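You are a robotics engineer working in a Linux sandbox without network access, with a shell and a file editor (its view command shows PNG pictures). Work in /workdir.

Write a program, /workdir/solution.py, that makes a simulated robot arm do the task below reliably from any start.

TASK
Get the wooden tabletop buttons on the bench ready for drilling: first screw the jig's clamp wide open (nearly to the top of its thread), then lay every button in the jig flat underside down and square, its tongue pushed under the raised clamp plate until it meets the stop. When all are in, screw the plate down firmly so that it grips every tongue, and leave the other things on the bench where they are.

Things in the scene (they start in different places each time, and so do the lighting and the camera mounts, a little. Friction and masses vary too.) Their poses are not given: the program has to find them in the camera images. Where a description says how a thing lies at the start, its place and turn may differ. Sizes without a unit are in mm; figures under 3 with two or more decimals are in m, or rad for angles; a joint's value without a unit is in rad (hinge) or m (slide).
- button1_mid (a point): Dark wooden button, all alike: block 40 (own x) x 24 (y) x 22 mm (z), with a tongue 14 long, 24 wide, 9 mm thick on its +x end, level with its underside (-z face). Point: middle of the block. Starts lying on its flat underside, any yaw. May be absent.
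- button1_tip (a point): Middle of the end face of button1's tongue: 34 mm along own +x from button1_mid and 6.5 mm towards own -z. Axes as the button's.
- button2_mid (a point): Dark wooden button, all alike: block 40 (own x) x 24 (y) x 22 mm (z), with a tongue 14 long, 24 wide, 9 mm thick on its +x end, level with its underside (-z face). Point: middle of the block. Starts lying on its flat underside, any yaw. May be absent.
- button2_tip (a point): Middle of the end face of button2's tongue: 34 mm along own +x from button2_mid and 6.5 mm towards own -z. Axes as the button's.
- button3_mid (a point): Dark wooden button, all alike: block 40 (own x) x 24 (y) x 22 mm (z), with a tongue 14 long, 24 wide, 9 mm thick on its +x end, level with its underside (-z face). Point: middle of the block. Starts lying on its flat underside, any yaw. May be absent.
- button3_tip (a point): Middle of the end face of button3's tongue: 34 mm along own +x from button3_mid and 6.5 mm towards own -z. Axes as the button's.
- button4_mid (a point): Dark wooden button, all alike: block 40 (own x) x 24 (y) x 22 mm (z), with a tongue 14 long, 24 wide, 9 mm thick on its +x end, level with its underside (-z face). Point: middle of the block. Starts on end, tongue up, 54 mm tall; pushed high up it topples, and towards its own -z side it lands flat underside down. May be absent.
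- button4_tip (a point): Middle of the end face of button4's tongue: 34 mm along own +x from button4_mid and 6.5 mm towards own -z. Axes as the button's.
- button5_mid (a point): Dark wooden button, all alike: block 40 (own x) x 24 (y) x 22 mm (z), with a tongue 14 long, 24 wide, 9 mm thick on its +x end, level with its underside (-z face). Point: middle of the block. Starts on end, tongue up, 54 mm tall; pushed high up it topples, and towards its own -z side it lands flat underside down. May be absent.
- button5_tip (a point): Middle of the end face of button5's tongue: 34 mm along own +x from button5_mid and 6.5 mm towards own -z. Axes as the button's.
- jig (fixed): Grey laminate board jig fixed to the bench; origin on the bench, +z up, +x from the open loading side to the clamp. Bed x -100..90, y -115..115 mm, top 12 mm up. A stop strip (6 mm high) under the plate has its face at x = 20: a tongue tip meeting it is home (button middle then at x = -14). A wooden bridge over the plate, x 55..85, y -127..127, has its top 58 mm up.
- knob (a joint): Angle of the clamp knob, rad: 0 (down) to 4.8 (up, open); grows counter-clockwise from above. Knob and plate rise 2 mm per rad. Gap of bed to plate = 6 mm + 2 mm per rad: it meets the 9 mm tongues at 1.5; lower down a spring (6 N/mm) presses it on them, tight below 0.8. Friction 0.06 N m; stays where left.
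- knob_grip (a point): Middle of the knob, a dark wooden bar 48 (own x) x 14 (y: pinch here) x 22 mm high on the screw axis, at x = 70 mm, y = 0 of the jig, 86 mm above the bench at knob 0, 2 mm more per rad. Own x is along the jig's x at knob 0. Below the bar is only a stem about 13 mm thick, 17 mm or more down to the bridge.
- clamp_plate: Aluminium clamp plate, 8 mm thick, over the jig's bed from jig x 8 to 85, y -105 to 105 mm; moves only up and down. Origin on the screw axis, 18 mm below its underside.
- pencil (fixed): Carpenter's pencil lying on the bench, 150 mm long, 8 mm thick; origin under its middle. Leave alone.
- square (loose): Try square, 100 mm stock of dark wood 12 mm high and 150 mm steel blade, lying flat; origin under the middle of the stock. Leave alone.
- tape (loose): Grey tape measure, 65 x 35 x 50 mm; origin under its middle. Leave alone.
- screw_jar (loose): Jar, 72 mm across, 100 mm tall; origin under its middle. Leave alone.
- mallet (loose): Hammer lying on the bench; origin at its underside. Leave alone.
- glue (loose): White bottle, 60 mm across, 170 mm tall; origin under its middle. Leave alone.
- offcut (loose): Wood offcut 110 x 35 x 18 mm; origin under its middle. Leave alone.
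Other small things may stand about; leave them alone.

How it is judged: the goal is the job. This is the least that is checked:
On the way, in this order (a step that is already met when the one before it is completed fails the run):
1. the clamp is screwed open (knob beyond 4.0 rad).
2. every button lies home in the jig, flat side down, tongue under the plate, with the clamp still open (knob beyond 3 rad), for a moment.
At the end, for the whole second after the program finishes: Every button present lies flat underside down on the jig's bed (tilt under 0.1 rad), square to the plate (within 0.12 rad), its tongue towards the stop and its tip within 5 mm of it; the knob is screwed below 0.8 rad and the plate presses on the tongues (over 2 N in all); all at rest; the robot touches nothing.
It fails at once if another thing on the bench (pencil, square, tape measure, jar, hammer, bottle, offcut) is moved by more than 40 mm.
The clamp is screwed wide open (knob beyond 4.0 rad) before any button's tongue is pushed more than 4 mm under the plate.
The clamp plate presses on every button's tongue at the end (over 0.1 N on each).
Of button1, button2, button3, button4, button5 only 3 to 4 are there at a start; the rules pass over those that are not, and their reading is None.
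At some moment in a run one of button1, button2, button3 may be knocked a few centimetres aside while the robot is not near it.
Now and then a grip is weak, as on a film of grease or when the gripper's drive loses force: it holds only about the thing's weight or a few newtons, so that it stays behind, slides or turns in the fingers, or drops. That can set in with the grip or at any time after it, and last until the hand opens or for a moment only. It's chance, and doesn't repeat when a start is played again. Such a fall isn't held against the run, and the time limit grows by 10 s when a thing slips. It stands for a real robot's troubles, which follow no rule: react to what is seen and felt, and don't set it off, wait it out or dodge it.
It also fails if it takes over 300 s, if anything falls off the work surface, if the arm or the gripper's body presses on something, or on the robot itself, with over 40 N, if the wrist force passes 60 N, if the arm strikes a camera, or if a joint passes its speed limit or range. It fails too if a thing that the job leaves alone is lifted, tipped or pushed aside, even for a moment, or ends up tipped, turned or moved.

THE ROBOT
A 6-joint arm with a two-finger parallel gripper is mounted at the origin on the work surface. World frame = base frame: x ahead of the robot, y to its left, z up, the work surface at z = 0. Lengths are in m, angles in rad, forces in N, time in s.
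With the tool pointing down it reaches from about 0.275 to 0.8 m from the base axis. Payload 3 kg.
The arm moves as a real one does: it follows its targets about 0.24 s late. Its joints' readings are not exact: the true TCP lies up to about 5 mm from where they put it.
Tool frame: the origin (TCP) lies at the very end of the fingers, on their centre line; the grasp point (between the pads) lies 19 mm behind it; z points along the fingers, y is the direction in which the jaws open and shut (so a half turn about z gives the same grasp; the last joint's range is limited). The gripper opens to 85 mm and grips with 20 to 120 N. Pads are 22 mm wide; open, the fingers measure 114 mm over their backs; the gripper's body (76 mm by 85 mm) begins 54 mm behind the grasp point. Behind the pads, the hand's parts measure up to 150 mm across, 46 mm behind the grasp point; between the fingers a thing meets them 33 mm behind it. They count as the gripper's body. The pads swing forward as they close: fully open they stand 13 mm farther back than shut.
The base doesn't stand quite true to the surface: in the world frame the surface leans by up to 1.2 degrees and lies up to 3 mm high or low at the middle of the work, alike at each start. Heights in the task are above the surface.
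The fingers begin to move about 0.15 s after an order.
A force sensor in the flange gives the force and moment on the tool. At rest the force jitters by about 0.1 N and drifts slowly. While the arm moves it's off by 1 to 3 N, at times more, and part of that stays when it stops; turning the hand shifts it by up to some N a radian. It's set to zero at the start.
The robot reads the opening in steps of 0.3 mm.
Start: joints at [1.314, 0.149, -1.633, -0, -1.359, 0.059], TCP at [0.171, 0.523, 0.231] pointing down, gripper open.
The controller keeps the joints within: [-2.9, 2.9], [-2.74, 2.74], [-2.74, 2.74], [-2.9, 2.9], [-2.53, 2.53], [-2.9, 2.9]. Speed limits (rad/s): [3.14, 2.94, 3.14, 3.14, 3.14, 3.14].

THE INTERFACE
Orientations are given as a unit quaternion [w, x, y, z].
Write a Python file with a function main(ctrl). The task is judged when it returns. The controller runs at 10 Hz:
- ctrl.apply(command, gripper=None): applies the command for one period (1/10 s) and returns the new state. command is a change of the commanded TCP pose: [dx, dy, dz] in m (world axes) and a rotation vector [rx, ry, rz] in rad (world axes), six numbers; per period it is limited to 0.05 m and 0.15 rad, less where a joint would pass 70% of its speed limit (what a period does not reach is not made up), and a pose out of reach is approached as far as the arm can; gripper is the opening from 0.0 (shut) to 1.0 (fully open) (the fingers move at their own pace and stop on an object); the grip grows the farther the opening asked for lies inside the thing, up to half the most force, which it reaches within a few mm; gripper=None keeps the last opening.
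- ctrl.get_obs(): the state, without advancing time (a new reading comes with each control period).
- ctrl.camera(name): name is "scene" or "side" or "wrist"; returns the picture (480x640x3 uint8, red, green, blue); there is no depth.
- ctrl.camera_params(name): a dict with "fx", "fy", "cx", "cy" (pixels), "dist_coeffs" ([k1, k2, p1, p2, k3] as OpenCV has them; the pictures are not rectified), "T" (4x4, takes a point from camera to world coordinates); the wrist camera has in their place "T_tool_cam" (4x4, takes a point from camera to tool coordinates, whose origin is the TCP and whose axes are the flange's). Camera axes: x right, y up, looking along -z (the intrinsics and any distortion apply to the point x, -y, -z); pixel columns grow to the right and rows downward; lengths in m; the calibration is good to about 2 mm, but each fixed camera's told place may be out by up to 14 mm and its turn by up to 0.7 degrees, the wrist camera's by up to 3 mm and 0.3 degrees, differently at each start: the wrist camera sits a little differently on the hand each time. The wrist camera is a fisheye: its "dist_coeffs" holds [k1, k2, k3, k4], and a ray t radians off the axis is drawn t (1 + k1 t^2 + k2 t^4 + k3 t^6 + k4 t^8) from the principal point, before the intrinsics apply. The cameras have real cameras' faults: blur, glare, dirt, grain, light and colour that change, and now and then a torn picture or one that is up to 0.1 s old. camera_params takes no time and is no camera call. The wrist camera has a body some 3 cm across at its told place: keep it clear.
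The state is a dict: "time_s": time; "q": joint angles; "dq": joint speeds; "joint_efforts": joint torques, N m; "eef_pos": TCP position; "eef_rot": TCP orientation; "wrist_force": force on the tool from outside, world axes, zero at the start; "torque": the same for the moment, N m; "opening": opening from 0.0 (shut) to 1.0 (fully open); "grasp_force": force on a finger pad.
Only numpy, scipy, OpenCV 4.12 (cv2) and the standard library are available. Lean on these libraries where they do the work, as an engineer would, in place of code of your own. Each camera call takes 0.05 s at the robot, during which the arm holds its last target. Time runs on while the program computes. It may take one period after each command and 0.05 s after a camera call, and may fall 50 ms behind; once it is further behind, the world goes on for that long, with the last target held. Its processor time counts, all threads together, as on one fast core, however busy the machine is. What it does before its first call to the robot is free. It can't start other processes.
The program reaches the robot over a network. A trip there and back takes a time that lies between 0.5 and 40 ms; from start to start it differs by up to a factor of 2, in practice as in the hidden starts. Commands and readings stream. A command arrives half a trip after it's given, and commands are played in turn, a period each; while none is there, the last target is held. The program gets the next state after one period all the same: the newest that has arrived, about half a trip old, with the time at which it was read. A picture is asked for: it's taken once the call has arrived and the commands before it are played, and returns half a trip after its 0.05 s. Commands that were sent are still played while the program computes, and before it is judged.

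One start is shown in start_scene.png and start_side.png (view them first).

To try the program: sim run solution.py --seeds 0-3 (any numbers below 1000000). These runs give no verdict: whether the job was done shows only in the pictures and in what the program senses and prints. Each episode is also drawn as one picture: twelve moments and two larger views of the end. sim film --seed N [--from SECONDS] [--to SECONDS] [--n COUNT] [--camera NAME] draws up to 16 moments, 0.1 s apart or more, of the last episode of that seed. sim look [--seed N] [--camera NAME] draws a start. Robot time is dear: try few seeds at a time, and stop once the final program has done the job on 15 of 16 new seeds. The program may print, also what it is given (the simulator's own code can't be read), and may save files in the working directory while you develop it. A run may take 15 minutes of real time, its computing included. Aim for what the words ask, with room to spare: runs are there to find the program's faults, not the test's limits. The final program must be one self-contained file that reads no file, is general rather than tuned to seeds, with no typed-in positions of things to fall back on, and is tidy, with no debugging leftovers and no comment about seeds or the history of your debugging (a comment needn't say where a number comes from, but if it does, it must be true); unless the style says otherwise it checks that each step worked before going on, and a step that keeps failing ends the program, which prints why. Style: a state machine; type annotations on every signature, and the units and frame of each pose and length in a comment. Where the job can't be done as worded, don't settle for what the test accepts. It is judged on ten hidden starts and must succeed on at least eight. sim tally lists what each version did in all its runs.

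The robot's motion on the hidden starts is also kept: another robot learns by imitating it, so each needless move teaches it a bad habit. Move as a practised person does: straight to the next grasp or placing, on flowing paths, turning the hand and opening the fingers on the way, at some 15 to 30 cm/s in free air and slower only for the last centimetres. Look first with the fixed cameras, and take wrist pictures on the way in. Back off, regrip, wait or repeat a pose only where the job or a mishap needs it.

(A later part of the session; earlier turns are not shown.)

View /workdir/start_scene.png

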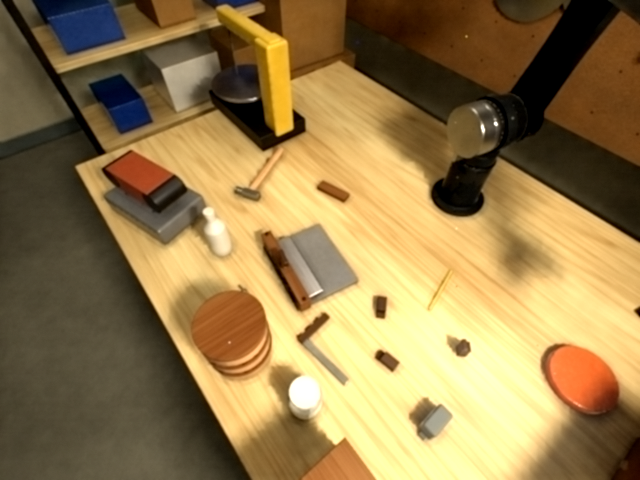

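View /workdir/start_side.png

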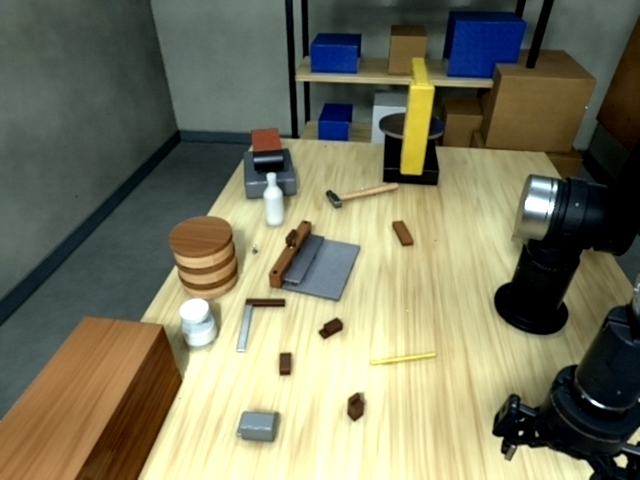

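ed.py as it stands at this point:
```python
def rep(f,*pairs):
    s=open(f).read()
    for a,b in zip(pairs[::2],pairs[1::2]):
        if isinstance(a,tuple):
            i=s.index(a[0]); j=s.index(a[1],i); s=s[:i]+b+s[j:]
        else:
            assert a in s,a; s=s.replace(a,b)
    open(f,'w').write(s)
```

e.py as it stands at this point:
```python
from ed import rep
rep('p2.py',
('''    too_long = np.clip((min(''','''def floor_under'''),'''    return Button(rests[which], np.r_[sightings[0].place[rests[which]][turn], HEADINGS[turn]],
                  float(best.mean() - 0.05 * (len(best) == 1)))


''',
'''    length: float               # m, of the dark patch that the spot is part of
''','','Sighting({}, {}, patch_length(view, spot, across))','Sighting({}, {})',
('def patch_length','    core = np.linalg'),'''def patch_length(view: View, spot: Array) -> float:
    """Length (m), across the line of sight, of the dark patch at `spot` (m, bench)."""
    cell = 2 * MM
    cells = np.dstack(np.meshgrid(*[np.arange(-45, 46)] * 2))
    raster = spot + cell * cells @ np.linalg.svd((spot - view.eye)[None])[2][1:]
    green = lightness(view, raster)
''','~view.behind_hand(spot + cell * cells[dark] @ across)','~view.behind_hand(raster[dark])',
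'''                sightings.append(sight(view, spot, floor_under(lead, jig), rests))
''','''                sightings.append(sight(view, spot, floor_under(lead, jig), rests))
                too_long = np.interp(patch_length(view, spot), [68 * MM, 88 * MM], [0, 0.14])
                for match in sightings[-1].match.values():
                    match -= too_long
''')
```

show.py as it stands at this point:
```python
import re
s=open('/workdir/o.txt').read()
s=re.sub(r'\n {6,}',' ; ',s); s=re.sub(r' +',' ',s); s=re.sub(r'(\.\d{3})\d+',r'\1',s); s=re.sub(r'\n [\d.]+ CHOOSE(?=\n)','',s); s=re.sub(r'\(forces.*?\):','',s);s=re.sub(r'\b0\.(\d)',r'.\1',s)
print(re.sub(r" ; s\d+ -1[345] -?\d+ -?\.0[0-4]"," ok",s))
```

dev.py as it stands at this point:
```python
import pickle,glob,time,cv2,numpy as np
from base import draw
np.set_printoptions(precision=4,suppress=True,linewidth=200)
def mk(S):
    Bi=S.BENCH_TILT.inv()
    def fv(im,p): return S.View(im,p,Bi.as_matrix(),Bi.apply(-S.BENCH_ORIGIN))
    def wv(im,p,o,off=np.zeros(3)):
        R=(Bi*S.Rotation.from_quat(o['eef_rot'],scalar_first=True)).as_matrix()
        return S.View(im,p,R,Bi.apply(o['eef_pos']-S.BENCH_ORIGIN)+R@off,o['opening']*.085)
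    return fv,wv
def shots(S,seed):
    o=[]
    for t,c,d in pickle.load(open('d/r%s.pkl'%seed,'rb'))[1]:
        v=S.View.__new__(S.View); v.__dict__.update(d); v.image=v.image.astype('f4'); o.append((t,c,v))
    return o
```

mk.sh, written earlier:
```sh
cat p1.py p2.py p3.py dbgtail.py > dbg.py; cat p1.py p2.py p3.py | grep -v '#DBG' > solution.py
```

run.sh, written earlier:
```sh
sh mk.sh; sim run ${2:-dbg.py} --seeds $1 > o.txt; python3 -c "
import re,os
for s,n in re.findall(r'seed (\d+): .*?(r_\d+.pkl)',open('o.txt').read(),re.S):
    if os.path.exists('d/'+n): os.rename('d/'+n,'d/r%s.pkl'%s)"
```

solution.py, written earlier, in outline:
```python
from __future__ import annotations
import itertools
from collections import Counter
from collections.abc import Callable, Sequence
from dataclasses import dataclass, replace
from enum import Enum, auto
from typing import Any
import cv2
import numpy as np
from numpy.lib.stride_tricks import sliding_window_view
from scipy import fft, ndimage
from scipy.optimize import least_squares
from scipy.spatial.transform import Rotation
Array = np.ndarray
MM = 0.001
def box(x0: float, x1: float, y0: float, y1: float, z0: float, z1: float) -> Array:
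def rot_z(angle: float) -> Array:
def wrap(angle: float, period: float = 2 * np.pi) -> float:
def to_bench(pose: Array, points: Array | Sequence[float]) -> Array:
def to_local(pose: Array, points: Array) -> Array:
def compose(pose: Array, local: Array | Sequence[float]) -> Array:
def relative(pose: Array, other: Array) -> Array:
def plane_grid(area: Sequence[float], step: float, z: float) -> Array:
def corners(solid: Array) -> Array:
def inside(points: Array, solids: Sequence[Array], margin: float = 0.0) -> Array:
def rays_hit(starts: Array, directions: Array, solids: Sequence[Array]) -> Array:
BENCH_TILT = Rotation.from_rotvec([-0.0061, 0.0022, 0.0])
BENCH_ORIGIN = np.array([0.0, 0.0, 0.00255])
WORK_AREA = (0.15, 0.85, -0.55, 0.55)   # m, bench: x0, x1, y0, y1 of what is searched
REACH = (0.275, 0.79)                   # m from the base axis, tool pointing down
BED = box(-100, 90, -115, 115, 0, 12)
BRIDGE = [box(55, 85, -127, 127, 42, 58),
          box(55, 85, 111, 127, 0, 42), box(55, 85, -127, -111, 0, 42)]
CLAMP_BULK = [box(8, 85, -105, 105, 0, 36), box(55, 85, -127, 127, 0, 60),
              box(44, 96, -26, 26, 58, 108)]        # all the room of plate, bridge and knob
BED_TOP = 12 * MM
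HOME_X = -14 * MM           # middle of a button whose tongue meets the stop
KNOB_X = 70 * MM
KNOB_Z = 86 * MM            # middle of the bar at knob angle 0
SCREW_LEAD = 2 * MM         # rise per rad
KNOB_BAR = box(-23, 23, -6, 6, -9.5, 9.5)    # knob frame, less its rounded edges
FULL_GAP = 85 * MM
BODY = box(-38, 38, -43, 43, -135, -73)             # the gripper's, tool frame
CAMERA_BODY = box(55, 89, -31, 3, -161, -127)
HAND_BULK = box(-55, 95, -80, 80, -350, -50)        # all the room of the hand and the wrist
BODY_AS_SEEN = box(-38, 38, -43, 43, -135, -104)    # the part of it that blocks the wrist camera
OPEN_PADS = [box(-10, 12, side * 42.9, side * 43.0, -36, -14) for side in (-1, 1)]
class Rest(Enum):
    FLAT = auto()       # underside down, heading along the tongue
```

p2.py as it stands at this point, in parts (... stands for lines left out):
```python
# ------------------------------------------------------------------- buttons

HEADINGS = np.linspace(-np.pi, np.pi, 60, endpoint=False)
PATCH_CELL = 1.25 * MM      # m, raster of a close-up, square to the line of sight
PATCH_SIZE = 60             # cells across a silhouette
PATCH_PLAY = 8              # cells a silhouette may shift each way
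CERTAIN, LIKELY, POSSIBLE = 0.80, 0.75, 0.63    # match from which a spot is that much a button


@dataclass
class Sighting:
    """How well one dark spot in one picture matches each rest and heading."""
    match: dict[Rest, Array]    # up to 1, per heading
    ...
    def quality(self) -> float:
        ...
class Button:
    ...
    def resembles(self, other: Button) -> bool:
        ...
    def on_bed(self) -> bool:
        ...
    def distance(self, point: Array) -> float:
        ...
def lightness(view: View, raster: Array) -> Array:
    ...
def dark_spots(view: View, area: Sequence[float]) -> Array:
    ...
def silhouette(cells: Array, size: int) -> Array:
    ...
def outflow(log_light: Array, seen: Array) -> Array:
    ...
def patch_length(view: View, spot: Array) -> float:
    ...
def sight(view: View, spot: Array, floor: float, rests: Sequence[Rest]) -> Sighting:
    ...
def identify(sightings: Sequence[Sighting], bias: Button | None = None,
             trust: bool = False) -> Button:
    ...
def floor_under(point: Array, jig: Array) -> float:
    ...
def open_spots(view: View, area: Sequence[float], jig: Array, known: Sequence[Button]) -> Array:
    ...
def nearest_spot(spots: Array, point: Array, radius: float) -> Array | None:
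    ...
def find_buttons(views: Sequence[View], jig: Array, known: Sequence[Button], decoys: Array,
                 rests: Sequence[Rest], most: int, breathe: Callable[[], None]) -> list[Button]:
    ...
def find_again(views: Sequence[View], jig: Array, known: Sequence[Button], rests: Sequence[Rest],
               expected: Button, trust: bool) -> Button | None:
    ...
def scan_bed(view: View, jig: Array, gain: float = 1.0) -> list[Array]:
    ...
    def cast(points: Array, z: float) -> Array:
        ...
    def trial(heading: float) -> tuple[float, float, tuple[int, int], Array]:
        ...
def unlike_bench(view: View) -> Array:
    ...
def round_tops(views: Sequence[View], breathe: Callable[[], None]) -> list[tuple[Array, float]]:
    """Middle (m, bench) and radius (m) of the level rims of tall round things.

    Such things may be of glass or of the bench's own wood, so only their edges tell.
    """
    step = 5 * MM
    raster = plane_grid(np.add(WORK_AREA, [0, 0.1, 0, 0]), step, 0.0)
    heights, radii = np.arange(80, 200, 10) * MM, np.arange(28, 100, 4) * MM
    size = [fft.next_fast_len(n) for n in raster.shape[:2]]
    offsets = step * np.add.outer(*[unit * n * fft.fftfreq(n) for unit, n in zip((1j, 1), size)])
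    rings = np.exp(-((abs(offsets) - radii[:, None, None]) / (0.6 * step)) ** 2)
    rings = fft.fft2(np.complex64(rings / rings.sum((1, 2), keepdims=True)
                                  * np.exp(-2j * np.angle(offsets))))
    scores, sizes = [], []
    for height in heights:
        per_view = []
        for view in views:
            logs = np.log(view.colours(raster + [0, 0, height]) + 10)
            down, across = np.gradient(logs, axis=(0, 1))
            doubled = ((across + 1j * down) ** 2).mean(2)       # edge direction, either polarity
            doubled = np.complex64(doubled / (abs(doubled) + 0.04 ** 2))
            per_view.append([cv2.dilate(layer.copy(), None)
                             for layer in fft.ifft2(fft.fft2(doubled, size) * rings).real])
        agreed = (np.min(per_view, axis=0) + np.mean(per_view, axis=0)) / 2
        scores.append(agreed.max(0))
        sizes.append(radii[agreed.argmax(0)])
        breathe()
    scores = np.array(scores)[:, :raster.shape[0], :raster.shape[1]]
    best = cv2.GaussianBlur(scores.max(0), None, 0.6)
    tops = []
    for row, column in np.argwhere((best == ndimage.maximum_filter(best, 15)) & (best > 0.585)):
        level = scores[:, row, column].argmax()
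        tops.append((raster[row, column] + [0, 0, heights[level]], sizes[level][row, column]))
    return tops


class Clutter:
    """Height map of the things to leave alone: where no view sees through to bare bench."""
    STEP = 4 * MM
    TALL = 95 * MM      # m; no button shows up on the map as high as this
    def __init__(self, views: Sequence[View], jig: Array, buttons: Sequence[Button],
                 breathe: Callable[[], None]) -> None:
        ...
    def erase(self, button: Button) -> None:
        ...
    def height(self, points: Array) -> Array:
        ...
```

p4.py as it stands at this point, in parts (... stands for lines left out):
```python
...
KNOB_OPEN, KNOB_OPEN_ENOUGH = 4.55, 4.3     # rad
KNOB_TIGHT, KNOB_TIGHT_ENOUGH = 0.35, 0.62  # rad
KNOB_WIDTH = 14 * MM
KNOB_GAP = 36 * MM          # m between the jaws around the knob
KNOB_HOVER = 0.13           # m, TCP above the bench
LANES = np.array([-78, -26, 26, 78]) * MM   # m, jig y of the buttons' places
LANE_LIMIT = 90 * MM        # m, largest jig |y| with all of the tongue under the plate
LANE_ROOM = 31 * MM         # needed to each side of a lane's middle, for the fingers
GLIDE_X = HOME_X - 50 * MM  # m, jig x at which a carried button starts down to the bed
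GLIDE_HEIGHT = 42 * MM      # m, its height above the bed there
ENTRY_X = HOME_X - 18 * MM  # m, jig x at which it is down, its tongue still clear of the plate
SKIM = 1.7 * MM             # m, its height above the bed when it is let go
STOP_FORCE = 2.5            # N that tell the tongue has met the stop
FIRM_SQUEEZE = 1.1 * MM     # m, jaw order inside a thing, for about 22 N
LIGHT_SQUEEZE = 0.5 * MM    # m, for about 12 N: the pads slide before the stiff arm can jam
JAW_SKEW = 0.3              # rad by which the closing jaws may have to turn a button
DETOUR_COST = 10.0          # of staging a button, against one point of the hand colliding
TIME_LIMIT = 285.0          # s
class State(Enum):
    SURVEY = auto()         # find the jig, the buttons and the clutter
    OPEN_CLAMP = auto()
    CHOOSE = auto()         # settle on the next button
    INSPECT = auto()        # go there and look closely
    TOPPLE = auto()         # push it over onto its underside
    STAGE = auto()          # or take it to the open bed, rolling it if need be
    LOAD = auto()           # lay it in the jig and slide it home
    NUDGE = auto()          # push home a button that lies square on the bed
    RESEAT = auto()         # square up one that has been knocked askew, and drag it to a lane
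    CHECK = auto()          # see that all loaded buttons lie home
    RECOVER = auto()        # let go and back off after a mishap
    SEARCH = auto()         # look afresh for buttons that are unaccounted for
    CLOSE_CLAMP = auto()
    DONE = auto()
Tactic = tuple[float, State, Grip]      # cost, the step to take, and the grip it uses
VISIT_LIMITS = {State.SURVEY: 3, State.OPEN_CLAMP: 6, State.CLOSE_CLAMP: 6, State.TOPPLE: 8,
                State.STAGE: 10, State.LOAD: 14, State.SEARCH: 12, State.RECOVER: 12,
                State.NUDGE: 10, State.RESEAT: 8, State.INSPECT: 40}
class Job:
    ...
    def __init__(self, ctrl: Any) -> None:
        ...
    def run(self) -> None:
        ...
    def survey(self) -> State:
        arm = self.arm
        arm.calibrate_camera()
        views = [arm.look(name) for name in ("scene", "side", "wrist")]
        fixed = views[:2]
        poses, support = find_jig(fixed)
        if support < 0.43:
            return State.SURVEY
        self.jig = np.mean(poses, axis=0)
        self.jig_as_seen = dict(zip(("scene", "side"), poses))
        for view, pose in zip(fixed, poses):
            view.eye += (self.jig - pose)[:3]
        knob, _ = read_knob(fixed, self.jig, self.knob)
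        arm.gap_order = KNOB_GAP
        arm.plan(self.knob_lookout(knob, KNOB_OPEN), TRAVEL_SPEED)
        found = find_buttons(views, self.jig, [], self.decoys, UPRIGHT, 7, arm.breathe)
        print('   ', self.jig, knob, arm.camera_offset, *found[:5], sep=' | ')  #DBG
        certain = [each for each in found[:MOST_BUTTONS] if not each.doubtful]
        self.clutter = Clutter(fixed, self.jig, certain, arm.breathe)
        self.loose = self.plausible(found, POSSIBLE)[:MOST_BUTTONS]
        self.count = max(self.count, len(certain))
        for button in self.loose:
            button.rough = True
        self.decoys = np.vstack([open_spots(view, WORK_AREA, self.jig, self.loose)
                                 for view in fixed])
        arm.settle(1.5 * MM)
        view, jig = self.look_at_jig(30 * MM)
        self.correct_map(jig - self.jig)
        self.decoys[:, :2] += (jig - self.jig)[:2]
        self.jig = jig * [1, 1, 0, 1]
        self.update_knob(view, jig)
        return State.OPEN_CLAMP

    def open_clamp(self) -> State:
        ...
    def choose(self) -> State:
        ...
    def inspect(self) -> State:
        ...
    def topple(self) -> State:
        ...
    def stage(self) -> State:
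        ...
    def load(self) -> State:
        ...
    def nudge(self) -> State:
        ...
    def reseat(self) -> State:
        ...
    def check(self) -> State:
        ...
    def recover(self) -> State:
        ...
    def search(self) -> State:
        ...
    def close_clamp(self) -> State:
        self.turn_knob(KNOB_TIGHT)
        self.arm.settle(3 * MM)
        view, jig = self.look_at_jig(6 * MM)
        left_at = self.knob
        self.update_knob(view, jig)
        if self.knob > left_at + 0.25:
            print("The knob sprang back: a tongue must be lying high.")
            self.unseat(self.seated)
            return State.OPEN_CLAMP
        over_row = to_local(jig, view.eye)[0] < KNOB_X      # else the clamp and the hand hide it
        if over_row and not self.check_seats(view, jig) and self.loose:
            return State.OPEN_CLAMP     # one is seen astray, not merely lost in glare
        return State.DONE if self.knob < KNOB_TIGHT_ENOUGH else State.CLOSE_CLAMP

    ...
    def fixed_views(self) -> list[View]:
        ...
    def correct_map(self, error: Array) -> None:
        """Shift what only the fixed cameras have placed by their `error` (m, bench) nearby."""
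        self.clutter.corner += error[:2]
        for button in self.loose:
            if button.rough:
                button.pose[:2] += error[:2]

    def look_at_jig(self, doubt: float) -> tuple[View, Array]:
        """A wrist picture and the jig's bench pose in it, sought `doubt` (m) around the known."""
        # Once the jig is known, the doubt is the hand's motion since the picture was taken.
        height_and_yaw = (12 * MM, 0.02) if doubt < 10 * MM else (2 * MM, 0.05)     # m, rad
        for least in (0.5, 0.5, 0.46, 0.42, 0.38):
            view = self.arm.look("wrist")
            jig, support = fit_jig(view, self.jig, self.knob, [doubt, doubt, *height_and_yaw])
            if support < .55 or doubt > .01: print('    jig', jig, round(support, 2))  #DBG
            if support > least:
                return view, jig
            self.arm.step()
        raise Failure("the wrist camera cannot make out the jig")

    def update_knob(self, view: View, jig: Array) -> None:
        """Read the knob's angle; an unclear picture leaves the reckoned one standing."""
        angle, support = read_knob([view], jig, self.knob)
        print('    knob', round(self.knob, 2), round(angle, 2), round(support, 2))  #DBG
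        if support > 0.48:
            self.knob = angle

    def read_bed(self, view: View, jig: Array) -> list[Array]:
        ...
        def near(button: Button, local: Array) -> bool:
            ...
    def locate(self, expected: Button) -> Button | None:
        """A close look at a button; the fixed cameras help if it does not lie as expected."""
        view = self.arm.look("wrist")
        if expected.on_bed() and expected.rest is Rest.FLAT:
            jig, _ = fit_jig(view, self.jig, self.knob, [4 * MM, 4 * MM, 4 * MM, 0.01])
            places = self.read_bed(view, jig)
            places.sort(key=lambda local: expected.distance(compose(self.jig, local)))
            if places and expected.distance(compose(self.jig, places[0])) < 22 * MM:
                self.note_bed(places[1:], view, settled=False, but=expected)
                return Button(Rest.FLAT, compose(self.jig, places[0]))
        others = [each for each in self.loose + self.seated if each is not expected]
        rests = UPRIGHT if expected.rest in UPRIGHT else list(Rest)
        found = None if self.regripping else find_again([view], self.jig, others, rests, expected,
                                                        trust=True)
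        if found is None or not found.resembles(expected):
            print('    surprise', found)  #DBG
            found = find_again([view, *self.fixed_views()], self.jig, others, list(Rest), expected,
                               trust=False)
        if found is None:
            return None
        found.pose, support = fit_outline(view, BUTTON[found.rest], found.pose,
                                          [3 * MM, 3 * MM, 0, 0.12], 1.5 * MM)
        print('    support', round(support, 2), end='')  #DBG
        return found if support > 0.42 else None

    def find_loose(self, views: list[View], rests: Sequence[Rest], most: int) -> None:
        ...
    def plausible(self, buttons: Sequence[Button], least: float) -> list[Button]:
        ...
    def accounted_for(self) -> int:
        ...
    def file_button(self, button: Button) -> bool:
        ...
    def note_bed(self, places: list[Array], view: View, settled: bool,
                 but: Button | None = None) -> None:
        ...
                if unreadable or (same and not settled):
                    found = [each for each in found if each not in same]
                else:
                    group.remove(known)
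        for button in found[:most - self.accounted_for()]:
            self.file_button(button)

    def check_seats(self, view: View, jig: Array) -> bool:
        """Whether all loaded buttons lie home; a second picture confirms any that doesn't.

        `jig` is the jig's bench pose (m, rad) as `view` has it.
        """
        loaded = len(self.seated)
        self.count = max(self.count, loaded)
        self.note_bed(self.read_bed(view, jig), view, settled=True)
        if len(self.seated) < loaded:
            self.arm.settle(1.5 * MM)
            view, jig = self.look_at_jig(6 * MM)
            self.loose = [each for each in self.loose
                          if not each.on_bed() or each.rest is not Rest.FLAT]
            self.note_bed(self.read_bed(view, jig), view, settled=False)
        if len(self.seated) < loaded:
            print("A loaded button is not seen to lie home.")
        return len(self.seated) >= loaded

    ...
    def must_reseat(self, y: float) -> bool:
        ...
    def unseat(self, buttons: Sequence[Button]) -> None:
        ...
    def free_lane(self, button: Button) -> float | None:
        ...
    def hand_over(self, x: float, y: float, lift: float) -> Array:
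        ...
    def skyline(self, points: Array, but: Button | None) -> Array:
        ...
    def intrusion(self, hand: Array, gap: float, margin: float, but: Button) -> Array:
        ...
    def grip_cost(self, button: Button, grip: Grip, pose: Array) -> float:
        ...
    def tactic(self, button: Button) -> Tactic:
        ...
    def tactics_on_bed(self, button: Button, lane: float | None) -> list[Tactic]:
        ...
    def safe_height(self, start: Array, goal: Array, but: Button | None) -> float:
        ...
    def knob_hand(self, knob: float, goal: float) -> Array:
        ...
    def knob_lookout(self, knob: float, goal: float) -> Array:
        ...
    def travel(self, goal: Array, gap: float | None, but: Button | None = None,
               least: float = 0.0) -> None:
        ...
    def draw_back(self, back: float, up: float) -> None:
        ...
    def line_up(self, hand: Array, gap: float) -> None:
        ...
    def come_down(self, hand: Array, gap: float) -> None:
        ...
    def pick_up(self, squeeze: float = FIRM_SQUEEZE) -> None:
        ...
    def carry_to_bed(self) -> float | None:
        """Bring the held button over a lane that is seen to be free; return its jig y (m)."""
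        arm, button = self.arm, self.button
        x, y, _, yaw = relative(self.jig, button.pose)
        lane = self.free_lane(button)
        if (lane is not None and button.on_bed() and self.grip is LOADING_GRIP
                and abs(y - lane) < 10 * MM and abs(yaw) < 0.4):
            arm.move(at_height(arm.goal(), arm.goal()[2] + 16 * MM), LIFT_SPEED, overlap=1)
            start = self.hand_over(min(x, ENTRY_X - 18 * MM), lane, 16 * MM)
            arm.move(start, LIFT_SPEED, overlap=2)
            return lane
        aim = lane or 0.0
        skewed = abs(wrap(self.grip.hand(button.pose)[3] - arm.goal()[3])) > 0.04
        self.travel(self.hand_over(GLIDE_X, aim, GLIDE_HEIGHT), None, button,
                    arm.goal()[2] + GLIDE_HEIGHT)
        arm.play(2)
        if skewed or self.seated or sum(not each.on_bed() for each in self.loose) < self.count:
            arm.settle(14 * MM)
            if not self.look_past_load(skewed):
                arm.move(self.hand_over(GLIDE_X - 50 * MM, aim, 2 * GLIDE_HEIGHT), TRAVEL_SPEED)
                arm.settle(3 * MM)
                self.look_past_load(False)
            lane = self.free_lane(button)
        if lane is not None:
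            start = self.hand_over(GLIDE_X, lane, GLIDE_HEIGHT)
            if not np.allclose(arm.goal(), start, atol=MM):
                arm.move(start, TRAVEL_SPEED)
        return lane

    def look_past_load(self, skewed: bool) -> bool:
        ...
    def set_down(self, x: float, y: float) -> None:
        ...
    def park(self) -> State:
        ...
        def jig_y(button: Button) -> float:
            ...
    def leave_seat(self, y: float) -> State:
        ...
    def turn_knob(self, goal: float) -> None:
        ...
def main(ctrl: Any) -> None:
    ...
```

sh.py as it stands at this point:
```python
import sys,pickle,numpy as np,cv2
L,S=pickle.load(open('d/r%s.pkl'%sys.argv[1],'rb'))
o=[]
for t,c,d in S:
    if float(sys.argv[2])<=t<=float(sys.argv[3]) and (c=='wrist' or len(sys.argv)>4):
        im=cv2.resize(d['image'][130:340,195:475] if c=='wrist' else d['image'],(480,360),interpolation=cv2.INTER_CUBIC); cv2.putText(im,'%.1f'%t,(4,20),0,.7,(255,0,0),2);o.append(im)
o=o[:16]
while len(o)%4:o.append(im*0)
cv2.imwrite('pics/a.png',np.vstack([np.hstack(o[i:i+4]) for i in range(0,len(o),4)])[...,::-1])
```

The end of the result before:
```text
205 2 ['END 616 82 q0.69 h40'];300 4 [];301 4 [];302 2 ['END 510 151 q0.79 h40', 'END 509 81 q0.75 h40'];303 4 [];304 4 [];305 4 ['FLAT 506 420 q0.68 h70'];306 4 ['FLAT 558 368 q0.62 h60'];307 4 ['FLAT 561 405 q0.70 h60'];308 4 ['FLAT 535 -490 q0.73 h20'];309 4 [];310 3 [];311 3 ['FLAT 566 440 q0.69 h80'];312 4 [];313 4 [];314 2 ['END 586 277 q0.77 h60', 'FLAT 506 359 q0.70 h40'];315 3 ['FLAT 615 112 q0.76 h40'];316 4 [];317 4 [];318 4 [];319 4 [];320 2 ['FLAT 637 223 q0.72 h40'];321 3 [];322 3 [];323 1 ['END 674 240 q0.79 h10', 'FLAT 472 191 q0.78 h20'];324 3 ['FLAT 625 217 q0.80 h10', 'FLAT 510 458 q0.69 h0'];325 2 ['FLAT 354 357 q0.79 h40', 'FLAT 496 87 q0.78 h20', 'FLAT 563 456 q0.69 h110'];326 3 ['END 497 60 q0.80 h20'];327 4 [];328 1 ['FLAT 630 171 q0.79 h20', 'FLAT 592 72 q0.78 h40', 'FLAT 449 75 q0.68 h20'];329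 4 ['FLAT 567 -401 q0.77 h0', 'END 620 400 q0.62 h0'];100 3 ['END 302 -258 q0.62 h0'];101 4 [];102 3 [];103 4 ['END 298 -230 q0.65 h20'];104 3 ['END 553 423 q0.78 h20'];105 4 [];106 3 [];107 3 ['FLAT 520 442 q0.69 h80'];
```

```bash
cd /workdir && cat > e.py <<'E'
from ed import rep
rep('p2.py','0.80, 0.75, 0.63    # match from which a spot is that much a button','0.80, 0.75, 0.64    # matches from which a spot is rated a button','TALL = 95 * MM      # m; no button shows up on the map as high as this','TALL = 75 * MM      # m; what shows up higher than this on the map is no button')
rep('p4.py','''        views = [arm.look(name) for name in ("scene", "side", "wrist")]
        fixed = views[:2]
''','''        fixed = [arm.look(name) for name in ("scene", "side")]
''','find_buttons(views, self.jig, [], self.decoys, UPRIGHT, 7','find_buttons(fixed, self.jig, [], self.decoys, UPRIGHT, 7',
'''        print('    support', round(support, 2), end='')  #DBG
        return found if support > 0.42 else None
''','''        least = 0.42
        if expected.doubtful or not found.resembles(expected):
            # The end of a longer thing can pass for a button, but part of its outline is missing.
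            long = patch_length(view, found.pose[:3] + [0, 0, 16 * MM]) > 75 * MM
            least = 0.6 if long and not found.on_bed() else 0.5 if expected.doubtful else 0.45
        print('    support', round(support, 2), least if least > .42 else '', found if support < least else '', end='')  #DBG
        return found if support > least else None
''',
'''        if skewed or self.seated or sum(not each.on_bed() for each in self.loose) < self.count:
''','''        on_bench = sum(not each.on_bed() for each in self.loose)
        if skewed or on_bench < max(self.count, len(self.seated + self.loose)):
''')
E
python3 e.py; sh mk.sh; cat > inj3.py <<'E'
def _main(ctrl):
    J=Job(ctrl); F=[]; p=J.plausible
    J.plausible=lambda b,l:(F.extend(b),p(b,l))[1]
    J.survey()
    for b in [b for b in F if b not in J.loose and b.quality>.6][:1]:
        J.loose.append(b); J.button=b; print(J.inspect())
E
cat dbg.py inj3.py > i3.py; sh run.sh 329,308,311,307 i3.py; python3 show.py; for s in 329 308 311 307; do python3 sh.py $s 5 30; cp pics/a.png pics/b$s.png; done; python3 -c "
import cv2,numpy as np
a=[cv2.imread('pics/b%d.png'%s)[:,:960] for s in (329,308,311,307)];cv2.imwrite('pics/a.png',np.vstack([np.hstack(a[:2]),np.hstack(a[2:])]))"
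```

View /workdir/pics/a.png

```text
seed 329: ran (9.58 s, .76 s of it while the program computed)
 peaks  {'wrist_N': .87, 'joint_speed': .19}
 printed:
 r_879033.pkl ; | [ .599 -.164 -0. .208 ] | 1.432 | [ .001 -.001 .000] | END 407 264 -.42 q0.88 | FLAT 479 305 -1.15 q0.88 | FLAT 643 263 2.30 q0.87 | END 469 72 -.42 q0.86 | FLAT 567 -401 -1.26 q0.77 ; jig [ .595 -.182 .000 .208] .54 ; knob 1.57 1.44 .39 ; surprise None ; surprise None ; support .19 .6 FLAT 580 -404 -1.49 q0.63 FLAT 567 -401 -1.26 q0.77 -> None
 State.CHOOSE
seed 308: ran (8.82 s, .8 s of it while the program computed)
 peaks  {'wrist_N': .99, 'joint_speed': .23}
 printed:
 r_881162.pkl ; | [ .556 -.078 -0. -.004] | 1.359 | [-.001 .002 .000] | END 541 174 -.31 q0.90 | FLAT 361 409 -2.83 q0.90 | FLAT 507 245 1.88 q0.90 | END 608 131 2.41 q0.88 | FLAT 535 -490 -1.26 q0.73 ; jig [ .560 -.085 .000 -.004] .74 ; knob 1.57 1.28 .75 ; surprise None ; support .39 .6 FLAT 519 -494 -1.12 q0.55 FLAT 535 -490 -1.26 q0.73 -> None
 State.CHOOSE
seed 311: ran (8.55 s, .34 s of it while the program computed)
 peaks  {'wrist_N': 1.16, 'joint_speed': .2}
 printed:
 r_904561.pkl ; | [ .588 -.082 -0. -.148] | 1.628 | [ .000 .000 -.002 ] | FLAT 490 378 -1.88 q0.84 | END 578 131 .84 q0.84 | FLAT 581 282 -2.72 q0.80 | FLAT 566 440 .21 q0.69 | FLAT 762 102 .42 q0.55 ; jig [ .590 -.086 0. -.162 ] .73 ; knob 1.57 1.43 .64 ; support .45 .5 FLAT 560 458 .45 q0.62 FLAT 566 440 .21 q0.69 -> None
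 State.CHOOSE
seed 307: ran (9.37 s, .34 s of it while the program computed)
 peaks  {'wrist_N': 1.16, 'joint_speed': .21}
 printed:
 r_885566.pkl ; | [ .572 -.186 -0. .177] | .967 | [-.000 -.002 -.000] | END 570 157 -1.68 q0.85 | FLAT 487 322 .10 q0.84 | END 473 124 -1.99 q0.82 | FLAT 533 220 -2.72 q0.82 | FLAT 561 405 .21 q0.70 ; jig [ .576 -.217 .000 .176] .63 ; knob 1.57 .7 .56 ; surprise None ; FLAT 561 405 .21 q0.70 -> None
 State.CHOOSE
seed 307 drawn, picture: /workdir/pics/film_95_307.png
seed 308 drawn, picture: /workdir/pics/film_95_308.png
seed 311 drawn, picture: /workdir/pics/film_95_311.png
seed 329 drawn, picture: /workdir/pics/film_95_329.png
4 run
```

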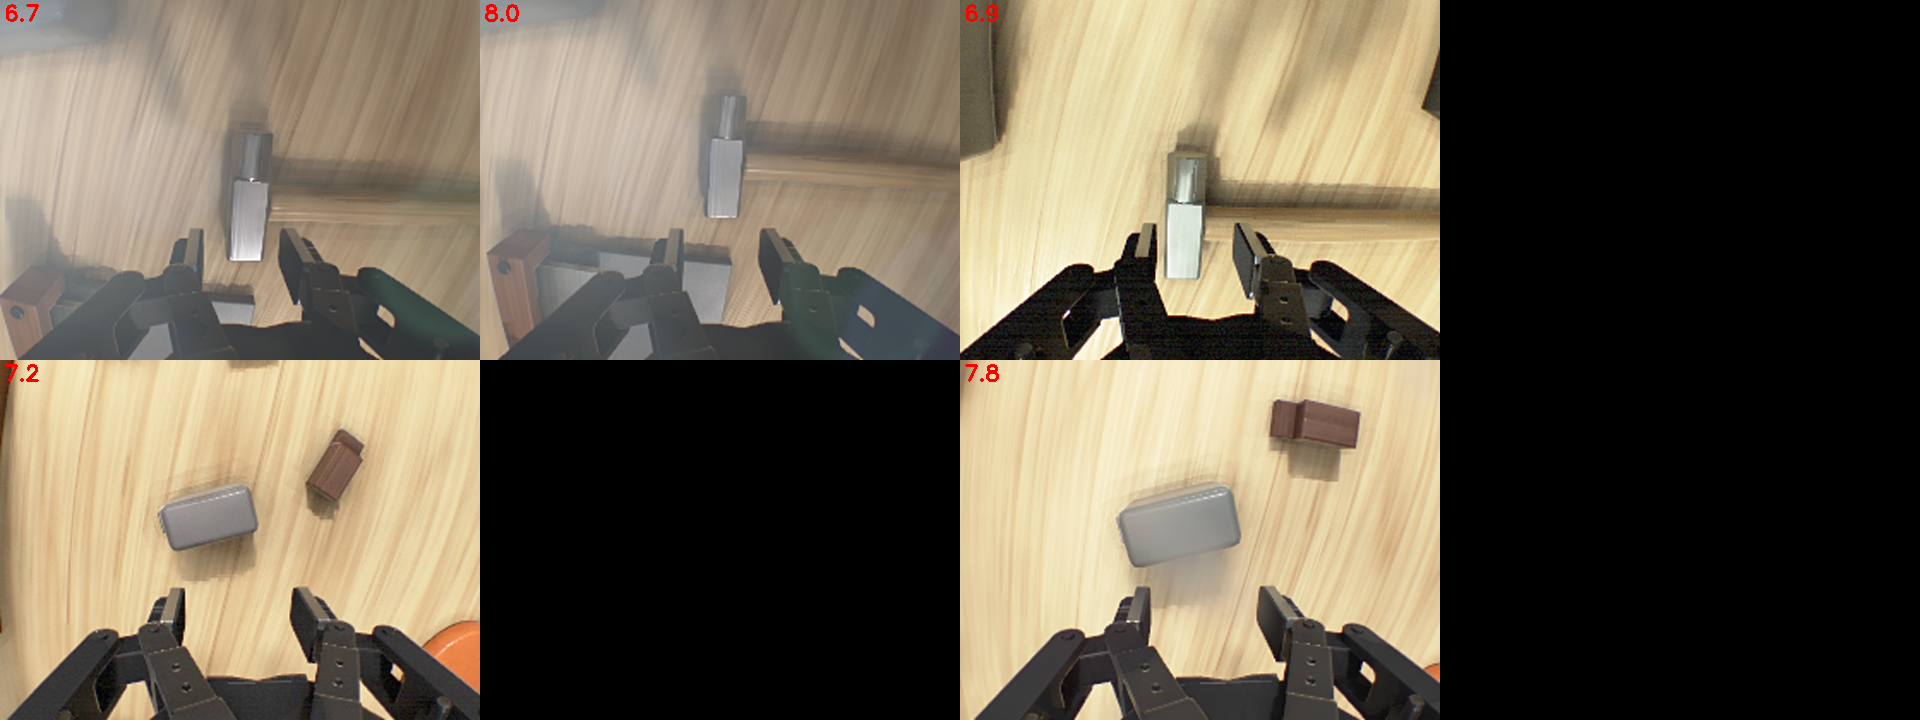

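```bash
cd /workdir && cat > t20.py <<'E'
from dev import *
import solution as S
from solution import *
rng=np.random.default_rng(0)
for seed,j in {307:[.576,-.217,0,.176],329:[.595,-.182,0,.208],100:[.589,-.261,0,-.206],102:[.452,-.227,0,-.082],104:[.565,-.258,0,.202]}.items():
    sh=shots(S,seed); v=[v for t,c,v in sh if c=='wrist' and t>3][0]; j=np.array(j); print(seed,(np.array(find_jig([s[2] for s in sh[:2]])[0])-j).ravel())
    for d in (.03,.042):
      for e in (.02,.04):
        r=[fit_jig(v,j+rng.uniform(-1,1,4)*[e,e,0,.02],1.57,[d,d,.002,.05]) for _ in range(25)]
        print('  ',d,e,[round(s,2) for p,s in r if np.linalg.norm((p-j)[:2])>.002])
E
python3 t20.py
```

```text
307 [-0.0039  0.0303  0.      0.0015 -0.0039  0.0303 -0.      0.0028]
   0.03 0.02 []
   0.03 0.04 [0.41, 0.41, 0.41, 0.44, 0.41, 0.43, 0.38]
   0.042 0.02 [0.54]
   0.042 0.04 []
329 [ 0.0042  0.0171 -0.      0.009   0.0054  0.0118 -0.     -0.0054]
   0.03 0.02 []
   0.03 0.04 [0.42, 0.41, 0.46, 0.46, 0.43, 0.37, 0.43]
   0.042 0.02 [0.46, 0.46, 0.46, 0.46, 0.46, 0.46, 0.46]
   0.042 0.04 [0.46, 0.46, 0.46, 0.46, 0.46, 0.46, 0.46, 0.46]
100 [ 0.0018  0.0057  0.     -0.0078  0.0017  0.0056 -0.      0.016 ]
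   0.03 0.02 []
   0.03 0.04 [0.45, 0.47, 0.39, 0.46, 0.39, 0.46, 0.42, 0.41]
   0.042 0.02 []
   0.042 0.04 []
102 [ 0.0009 -0.0035 -0.      0.0075  0.001  -0.0032  0.      0.0012]
   0.03 0.02 []
   0.03 0.04 [0.35, 0.35, 0.3, 0.33, 0.35, 0.43, 0.35, 0.35, 0.5, 0.41, 0.46, 0.46, 0.35]
   0.042 0.02 [0.46]
   0.042 0.04 [0.46, 0.44]
104 [-0.0036  0.0014 -0.      0.0019 -0.004   0.0038  0.      0.0088]
   0.03 0.02 []
   0.03 0.04 [0.41, 0.42, 0.39, 0.42, 0.42, 0.45]
   0.042 0.02 []
   0.042 0.04 []
```

```bash
cd /workdir && cat > e.py <<'E'
from ed import rep
rep('p4.py','''        view, jig = self.look_at_jig(30 * MM)
''','''        view, jig = self.pin_down_jig()
''','''        self.update_knob(view, jig)
        return State.OPEN_CLAMP

    def open''','''        if not self.update_knob(view, jig):
            self.knob = knob
        return State.OPEN_CLAMP

    def open''',
('''    def look_at_jig''','''            self.arm.step()
        raise Failure("the wrist'''),'''    def pin_down_jig(self) -> tuple[View, Array]:
        """A wrist picture and the jig's bench pose in it, sought widely around the rough one."""
        starts = self.jig + [[x, y, 0, 0] for x in (-20 * MM, 20 * MM) for y in (-20 * MM, 20 * MM)]
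        for least in (0.5, 0.47, 0.44):
            view = self.arm.look("wrist")
            jig, support = max([fit_jig(view, start, self.knob, [26 * MM, 26 * MM, 2 * MM, 0.05])
                                for start in starts], key=lambda fit: fit[1])
            print('    jig', jig, round(support, 2))  #DBG
            if support > least:
                return view, jig
        raise Failure("the wrist camera cannot find the jig")

    def look_at_jig(self, doubt: float) -> tuple[View, Array]:
        """A wrist picture and the jig's bench pose in it, sought `doubt` (m) around the known.

        The two differ by as much as the hand has moved since the picture was taken.
        """
        for least in (0.5, 0.48, 0.45, 0.42, 0.38):
            view = self.arm.look("wrist")
            jig, support = fit_jig(view, self.jig, self.knob, [doubt, doubt, 12 * MM, 0.02])
            if support < .52: print('    jig', round(support, 2))  #DBG
            if support > least:
                return view, jig
''',
'''jig: Array) -> None:
        """Read the knob's angle; an unclear picture leaves the reckoned one standing."""''','''jig: Array) -> bool:
        """Read the knob's angle; if the picture is unclear, keep the reckoned one and say False."""''',
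'''        if support > 0.48:
            self.knob = angle
''','''        clear = support > 0.48
        if clear:
            self.knob = angle
        return clear
''',
'''if the picture is unclear, keep the reckoned one and say False.''','''return False, and keep the reckoned one, if it is unclear.''')
E
python3 e.py; sh run.sh 205,307,328,329; python3 show.py
```

```text
seed 205: ran (77.18 s, 4.22 s of it while the program computed)
 peaks  {'wrist_N': 23.52, 'joint_speed': .45}
 printed:
 r_875575.pkl
 .0 SURVEY ; | [ .453 -.308 -0. -.128] | 1.203 | [-.001 .002 .001] | FLAT 477 407 -2.72 q0.86 | FLAT 483 170 -2.83 q0.85 | END 616 82 -1.47 q0.69 | FLAT 291 -286 -.94 q0.51 | FLAT 692 15 -3.04 q0.46 ; jig [ .454 -.320 .000 -.144] .69 ; knob 1.57 .97 .74
 4.7 OPEN_CLAMP ; grip 13.7 10 ; knob 4.55 4.57 .75
 11.2 INSPECT ; support .72 FLAT 485 158 -2.83 q0.85 -> FLAT 490 167 -2.82 q0.80 ; cost .0
 14.2 LOAD ; grip 23.4 22 ; inhand [-.000 .000 -0. -.009] .73 ; felt -13.2
 22.3 CHECK ok
 22.4 INSPECT ; surprise None ; surprise None ; FLAT 484 404 -2.72 q0.86 -> None
 27.8 SEARCH ; | FLAT 504 366 -2.83 q0.69 | END 618 70 -3.14 q0.61 | BACK 530 -208 3.04 q0.51 | FLAT 431 -616 .84 q0.45
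 28.2 SEARCH ; | FLAT 505 349 -2.83 q0.88 | END 615 57 2.83 q0.82 | LEFT 529 -208 2.93 q0.51 | FLAT 678 1 .10 q0.44 ok
 34.8 INSPECT ; support .68 FLAT 505 349 -2.83 q0.88 -> FLAT 506 367 -2.87 q0.73 ; cost .0
 38.6 LOAD ; grip 23.4 22 ok ; felt -14.0
 46.5 CHECK ok ok
 46.6 INSPECT ; support .55 END 615 57 2.83 q0.82 -> END 616 66 2.88 q0.71 ; cost 15.517
 49.5 STAGE ; grip 23.4 26 ok ok
 60.0 INSPECT ; support .64 END 379 -284 -.14 q0.71 -> END 378 -283 -.15 q0.74 ; cost .0
 60.9 TOPPLE
 62.1 INSPECT ok ok ; s1051 -50 27 -.00 ; FLAT 409 -288 -.15 q0.74 -> FLAT 409 -287 -.15 q0.00 ; cost .0
 62.8 NUDGE ; felt [-.044 .027 .020 .000]
 67.4 CHECK ; s585 -15 -78 -.05 ok ok
 67.4 CHOOSE ; | FLAT 529 -208 -3.04 q0.47 | FLAT 256 -248 -.94 q0.42 | FLAT 380 -210 .10 q0.27 | FLAT 783 -11 .94 q0.20
 68.8 CLOSE_CLAMP ; grip 13.7 12 ; knob .37 .35 .71 ok ok ok
 Done: all buttons lie home and the clamp is tight.
seed 307: ran (196.61 s, 9.82 s of it while the program computed)
 peaks  {'wrist_N': 26.81, 'joint_speed': .55}
 printed:
 r_885566.pkl
 .0 SURVEY ; | [ .572 -.186 -0. .177] | .967 | [-.000 -.002 -.000] | END 570 157 -1.68 q0.85 | FLAT 487 322 .10 q0.84 | END 473 124 -1.99 q0.82 | FLAT 533 220 -2.72 q0.82 | FLAT 561 405 .21 q0.70 ; jig [ .576 -.217 .000 .176] .63 ; knob 1.57 .7 .56
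 4.5 OPEN_CLAMP ; grip 13.7 11 ; knob 4.54 4.53 .3
 11.2 INSPECT ; support .49 END 477 93 -1.99 q0.82 -> END 478 106 -2.07 q0.59 ; cost .0
 15.1 TOPPLE
 16.2 INSPECT ; support .47 FLAT 463 79 -2.07 q0.59 -> FLAT 464 79 -2.07 q0.63 ; cost .0
 17.0 LOAD ; grip 23.4 22 ; felt -15.6
 23.2 CHECK ok
 23.3 INSPECT ; support .54 END 576 139 -1.68 q0.85 -> END 577 139 -1.72 q0.73 ; cost .0
 26.2 TOPPLE
 27.3 INSPECT ; support .41 FLAT 571 104 -1.74 q0.57 support .64 FLAT 572 108 -1.72 q0.73 -> FLAT 572 109 -1.74 q0.77 ; cost .0
 28.9 LOAD ; grip 23.4 22 ok ; felt -15.6
 35.9 CHECK ok ; s150 None ok ok
 35.9 INSPECT ; surprise None ; support .46 FLAT 539 202 -2.72 q0.82 -> FLAT 543 206 -2.74 q0.58 ; cost .0
 40.5 LOAD ; grip 23.4 21 ; inhand [ .001 -.000 -0. .036] .42 ok ok ; felt -27.0
 52.0 CHECK ok ok ; s253 None ok ok ; s679 -21 25 -.02 ok ok ; s277 -1 25 .01
 A loaded button is not seen to lie home.
 52.4 INSPECT ok ok ok ok ; s684 -20 25 -.02 ; surprise None ok ok ; s306 -2 25 -.01 ; FLAT 571 -193 .19 q0.00 -> FLAT 570 -194 .16 q0.00 ; cost 1.0
 55.0 RESEAT ; grip 23.6 8
 58.8 INSPECT ok ok ok ok ; s583 -38 30 .01 ; surprise None ok ok ; s726 -39 31 -.02 ; FLAT 550 -196 .18 q0.00 -> FLAT 533 -194 .16 q0.00 ; cost .0
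 61.0 NUDGE ; felt [-.053 .031 .020 -.000]
 64.4 CHECK ok ok ; s501 -12 33 -.01
 64.4 INSPECT ; support .48 FLAT 498 308 .10 q0.84 -> FLAT 497 308 .11 q0.62 ; cost .0
 67.3 LOAD ; grip 23.4 22 ok ok ; s650 -13 32 -3.15 ; felt -12.8
 74.7 CHECK ok ok ok ok ok ok ok
 74.7 CHOOSE ; 
 75.4 CLOSE_CLAMP ; grip 13.7 10 ; knob .37 .35 .4 ok ok ; s803 -14 33 -3.14 ok ok ok ; s823 -14 33 -3.13 ok
 A loaded button is not seen to lie home.
 83.4 OPEN_CLAMP ; grip 13.7 11 ; knob 4.55 4.53 .31
 90.1 INSPECT ok ; s546 -15 -28 -.05 ; s745 -15 78 .05 ; s674 -28 33 .02 ; FLAT 557 -188 -2.95 q0.00 -> FLAT 543 -190 .19 q0.00 ; cost 1.0
 94.5 RESEAT ; grip 23.6 7
 100.6 INSPECT ok ok ok ; s216 None ok ok ; s602 -22 27 .00 ok ; FLAT 544 -197 .18 q0.00 -> FLAT 550 -195 .18 q0.00 ; cost .0
 101.6 NUDGE ; felt [-.054 .024 .019 -.004]
 104.7 CHECK ok ok ok ok
 104.7 CHOOSE ; 
 105.3 CLOSE_CLAMP ; grip 13.7 10 ; knob .37 .35 .38 ok ok ; s827 -13 28 -3.14 ok ok ok ; s697 -23 28 .01 ok
 A loaded button is not seen to lie home.
 113.4 OPEN_CLAMP ; grip 13.7 11 ; knob 4.55 4.53 .31
 120.0 INSPECT ok ok ok ; s215 None ok ok ; s639 -21 28 -.02 ok ; FLAT 549 -194 .18 q0.00 -> FLAT 551 -194 .16 q0.00 ; cost .0
 122.2 NUDGE ; felt [-.055 .025 .019 -.004]
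 125.3 CHECK ok ok ok ok
 125.4 CHOOSE ; 
 125.9 CLOSE_CLAMP ; grip 13.7 10 ; knob .37 .35 .38 ok ok ; s676 -23 28 .01 ok ok ok ; s677 -23 28 .01 ok
 A loaded button is not seen to lie home.
 133.8 OPEN_CLAMP ; grip 13.7 10 ; knob 4.55 4.53 .3
 140.5 INSPECT ok ok ok ; s229 None ok ok ; s634 -21 28 -.02 ok ; FLAT 549 -194 .19 q0.00 -> FLAT 551 -194 .15 q0.00 ; cost .0
 142.7 NUDGE ; felt [-.055 .025 .019 -.004]
 145.8 CHECK ok ok ok ok
 145.9 CHOOSE ; 
 146.4 CLOSE_CLAMP ; grip 13.7 10 ; knob .37 .35 .38 ok ok ; s697 -23 28 .00 ok ok ok ; s703 -23 28 .01 ok
 A loaded button is not seen to lie home.
 154.4 OPEN_CLAMP ; grip 13.7 10 ; knob 4.55 4.53 .3
 161.1 INSPECT ok ok ok ; s193 None ok ok ; s629 -21 28 -.02 ok ; FLAT 549 -194 .18 q0.00 -> FLAT 551 -194 .16 q0.00 ; cost .0
 163.3 NUDGE ; felt [-.055 .025 .019 -.004]
 166.2 CHECK ok ok ok ok
 166.3 CHOOSE ; 
 166.7 CLOSE_CLAMP ; grip 13.7 10 ; knob .37 .35 .38 ok ok ; s674 -23 28 -.01 ok ok ok ; s651 -24 28 -.01 ok
 A loaded button is not seen to lie home.
 174.7 OPEN_CLAMP ; grip 13.7 11 ; knob 4.55 4.53 .31
 181.4 INSPECT ok ok ok ; s235 None ok ok ; s639 -21 28 -.02 ok ; FLAT 548 -194 .17 q0.00 -> FLAT 551 -194 .15 q0.00 ; cost .0
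 183.6 NUDGE ; felt [-.055 .025 .019 -.005]
 186.5 CHECK ok ok ok ok
 186.6 CHOOSE ; 
 187.1 CLOSE_CLAMP ; grip 13.7 10 ; knob .37 .35 .39 ok ok ; s702 -23 28 .02 ok ok ok ; s708 -23 28 .01 ok
 A loaded button is not seen to lie home.
 Stopped: step OPEN_CLAMP keeps failing.
seed 328: ran (65.38 s, 2.27 s of it while the program computed)
 peaks  {'wrist_N': 30.84, 'joint_speed': .53}
 printed:
 r_876619.pkl
 .0 SURVEY ; | [ .490 -.215 -0. .063] | 1.083 | [ .000 -.001 .000] | END 510 220 1.57 q0.82 | FLAT 630 171 -2.30 q0.79 | FLAT 592 72 -.94 q0.78 | FLAT 449 75 -2.72 q0.68 | FLAT 298 -210 -1.26 q0.49 ; jig [ .493 -.238 .000 .069] .69 ; knob 1.57 .97 .75
 4.6 OPEN_CLAMP ; grip 13.7 11 ; knob 4.54 4.52 .75
 11.0 INSPECT ; support .74 .5 FLAT 634 148 -2.30 q0.79 -> FLAT 642 152 -2.31 q0.79 ; cost .0
 15.0 LOAD ; grip 23.4 22 ; felt -14.1
 21.8 CHECK ok
 21.9 INSPECT ; support .74 END 522 201 1.57 q0.82 -> END 519 205 1.41 q0.67 ; cost .0
 24.6 TOPPLE
 25.7 INSPECT ; support .76 FLAT 524 236 1.41 q0.67 -> FLAT 524 235 1.39 q0.76 ; cost .0
 26.5 LOAD ; grip 23.4 22 ok ; felt -13.6
 33.7 CHECK ok ok
 33.8 INSPECT ; support .72 .5 FLAT 457 60 -2.72 q0.68 -> FLAT 454 55 -2.74 q0.73 ; cost .0
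 36.2 LOAD ; grip 23.6 29 ; inhand [ .000 .000 -0. -.038] .75 ok ok ; felt -14.3
 45.1 CHECK ok ok ok
 45.1 INSPECT ; support .7 .5 FLAT 597 53 -.94 q0.78 -> FLAT 602 49 -.91 q0.66 ; cost .0
 47.4 LOAD ; grip 23.4 22 ok ; s576 -14 -29 -.06 ok ; s310 -45 125 .00 ; felt -13.9
 55.2 CHECK ok ok ; s562 -14 -28 -.07 ok ok ok ok ok
 55.7 CHOOSE ; 
 56.2 CLOSE_CLAMP ; grip 13.7 11 ; knob .37 .43 .78 ok ok ok ok
 Done: all buttons lie home and the clamp is tight.
seed 329: stopped at 61.31 s: the force at the wrist passed 60 N (61.31 s, 4.45 s of it while the program computed)
 peaks  {'wrist_N': 63.37, 'joint_speed': .5}
 printed:
 r_879033.pkl
 .0 SURVEY ; | [ .599 -.164 -0. .208 ] | 1.432 | [ .001 -.001 .000] | END 407 264 -.42 q0.88 | FLAT 479 305 -1.15 q0.88 | FLAT 643 263 2.30 q0.87 | END 469 72 -.42 q0.86 | FLAT 567 -401 -1.26 q0.77 ; jig [ .595 -.182 .000 .208] .54 ; knob 1.57 1.44 .39
 4.5 OPEN_CLAMP ; grip 13.7 12 ; knob 4.55 4.57 .56
 10.5 INSPECT ; support .48 END 465 54 -.42 q0.86 -> END 465 57 -.50 q0.58 ; cost .0
 13.2 TOPPLE
 14.3 INSPECT ; support .53 FLAT 492 42 -.50 q0.58 -> FLAT 492 42 -.50 q0.55 ; cost .0
 15.1 LOAD ; grip 23.4 22 ; felt -13.4
 21.0 CHECK ok
 21.1 INSPECT ; support .68 FLAT 640 248 2.30 q0.87 -> FLAT 641 251 2.35 q0.79 ; cost .0
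 24.4 LOAD ; grip 23.4 22 ok ; felt -13.0
 31.8 CHECK ok ok
 31.9 INSPECT ; support .51 END 405 251 -.42 q0.88 -> END 404 251 -.46 q0.60 ; cost .0
 34.9 TOPPLE
 36.0 INSPECT ; support .64 FLAT 431 237 -.46 q0.60 -> FLAT 431 237 -.46 q0.72 ; cost .0
 36.8 LOAD ; grip 23.4 22 ; s768 None ; s914 -38 -61 .20 ; s252 -41 2 -.01 ; s763 -36 -67 .14 ; s742 -17 -84 .23 ; felt -13.8
 45.4 CHECK ; s536 -27 -72 -1.27 ok ; s285 None ; s627 -36 -66 .10 ; s658 -16 -83 .10 ok
 45.5 INSPECT ; s434 -17 -84 .18 ; s754 -37 -63 .18 ; s556 -36 -68 -.03 ; s278 -30 -91 .18 ok ; s352 None ; FLAT 574 -254 .31 q0.00 -> FLAT 574 -256 .18 q0.00 ; cost 4.0
 47.0 NUDGE ; felt [-.047 -.067 .020 -.000]
 50.8 CHECK ; s601 -25 -69 -1.54 ok ; s313 None ; s691 -25 -69 -1.54 ok ; s398 None ; s588 -25 -69 -1.54 ok ; s211 None
 A loaded button is not seen to lie home.
 51.3 SEARCH ; | FLAT 475 288 -1.15 q0.86 | FLAT 589 -258 -1.26 q0.60 | LEFT 313 514 .94 q0.37 | FLAT 643 -385 2.30 q0.33 ; s583 -25 -69 -1.55 ok ; s218 None
 52.3 SEARCH ; | FLAT 475 288 -1.15 q0.86 | FLAT 593 -254 -1.26 q0.71 | LEFT 313 514 .94 q0.41 | FLAT 572 400 -.42 q0.41 ; s570 -24 -68 -1.56 ok ; s331 None
 54.9 INSPECT ; s490 -16 -83 .18 ; s548 -16 -59 .16 ; FLAT 586 -254 -1.36 q0.00 -> FLAT 592 -243 .37 q0.00 ; cost 6.0
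 56.1 RESEAT
 RESEAT: the hand met something
 57.6 RECOVER
 57.9 INSPECT ; s507 -25 -71 -1.56 ; s109 -25 -71 -1.56 ; s613 -25 -72 -1.59 ok ; s260 None ; s320 None ; FLAT 592 -243 .37 q0.00 -> FLAT 586 -257 -1.36 q0.00 ; cost 10.0
 59.0 LOAD
 LOAD: something is in the way
 61.3 RECOVER
seed 205 drawn, picture: /workdir/pics/film_99_205.png
seed 307 drawn, picture: /workdir/pics/film_99_307.png
seed 328 drawn, picture: /workdir/pics/film_99_328.png
seed 329 drawn, picture: /workdir/pics/film_99_329.png
4 run
```

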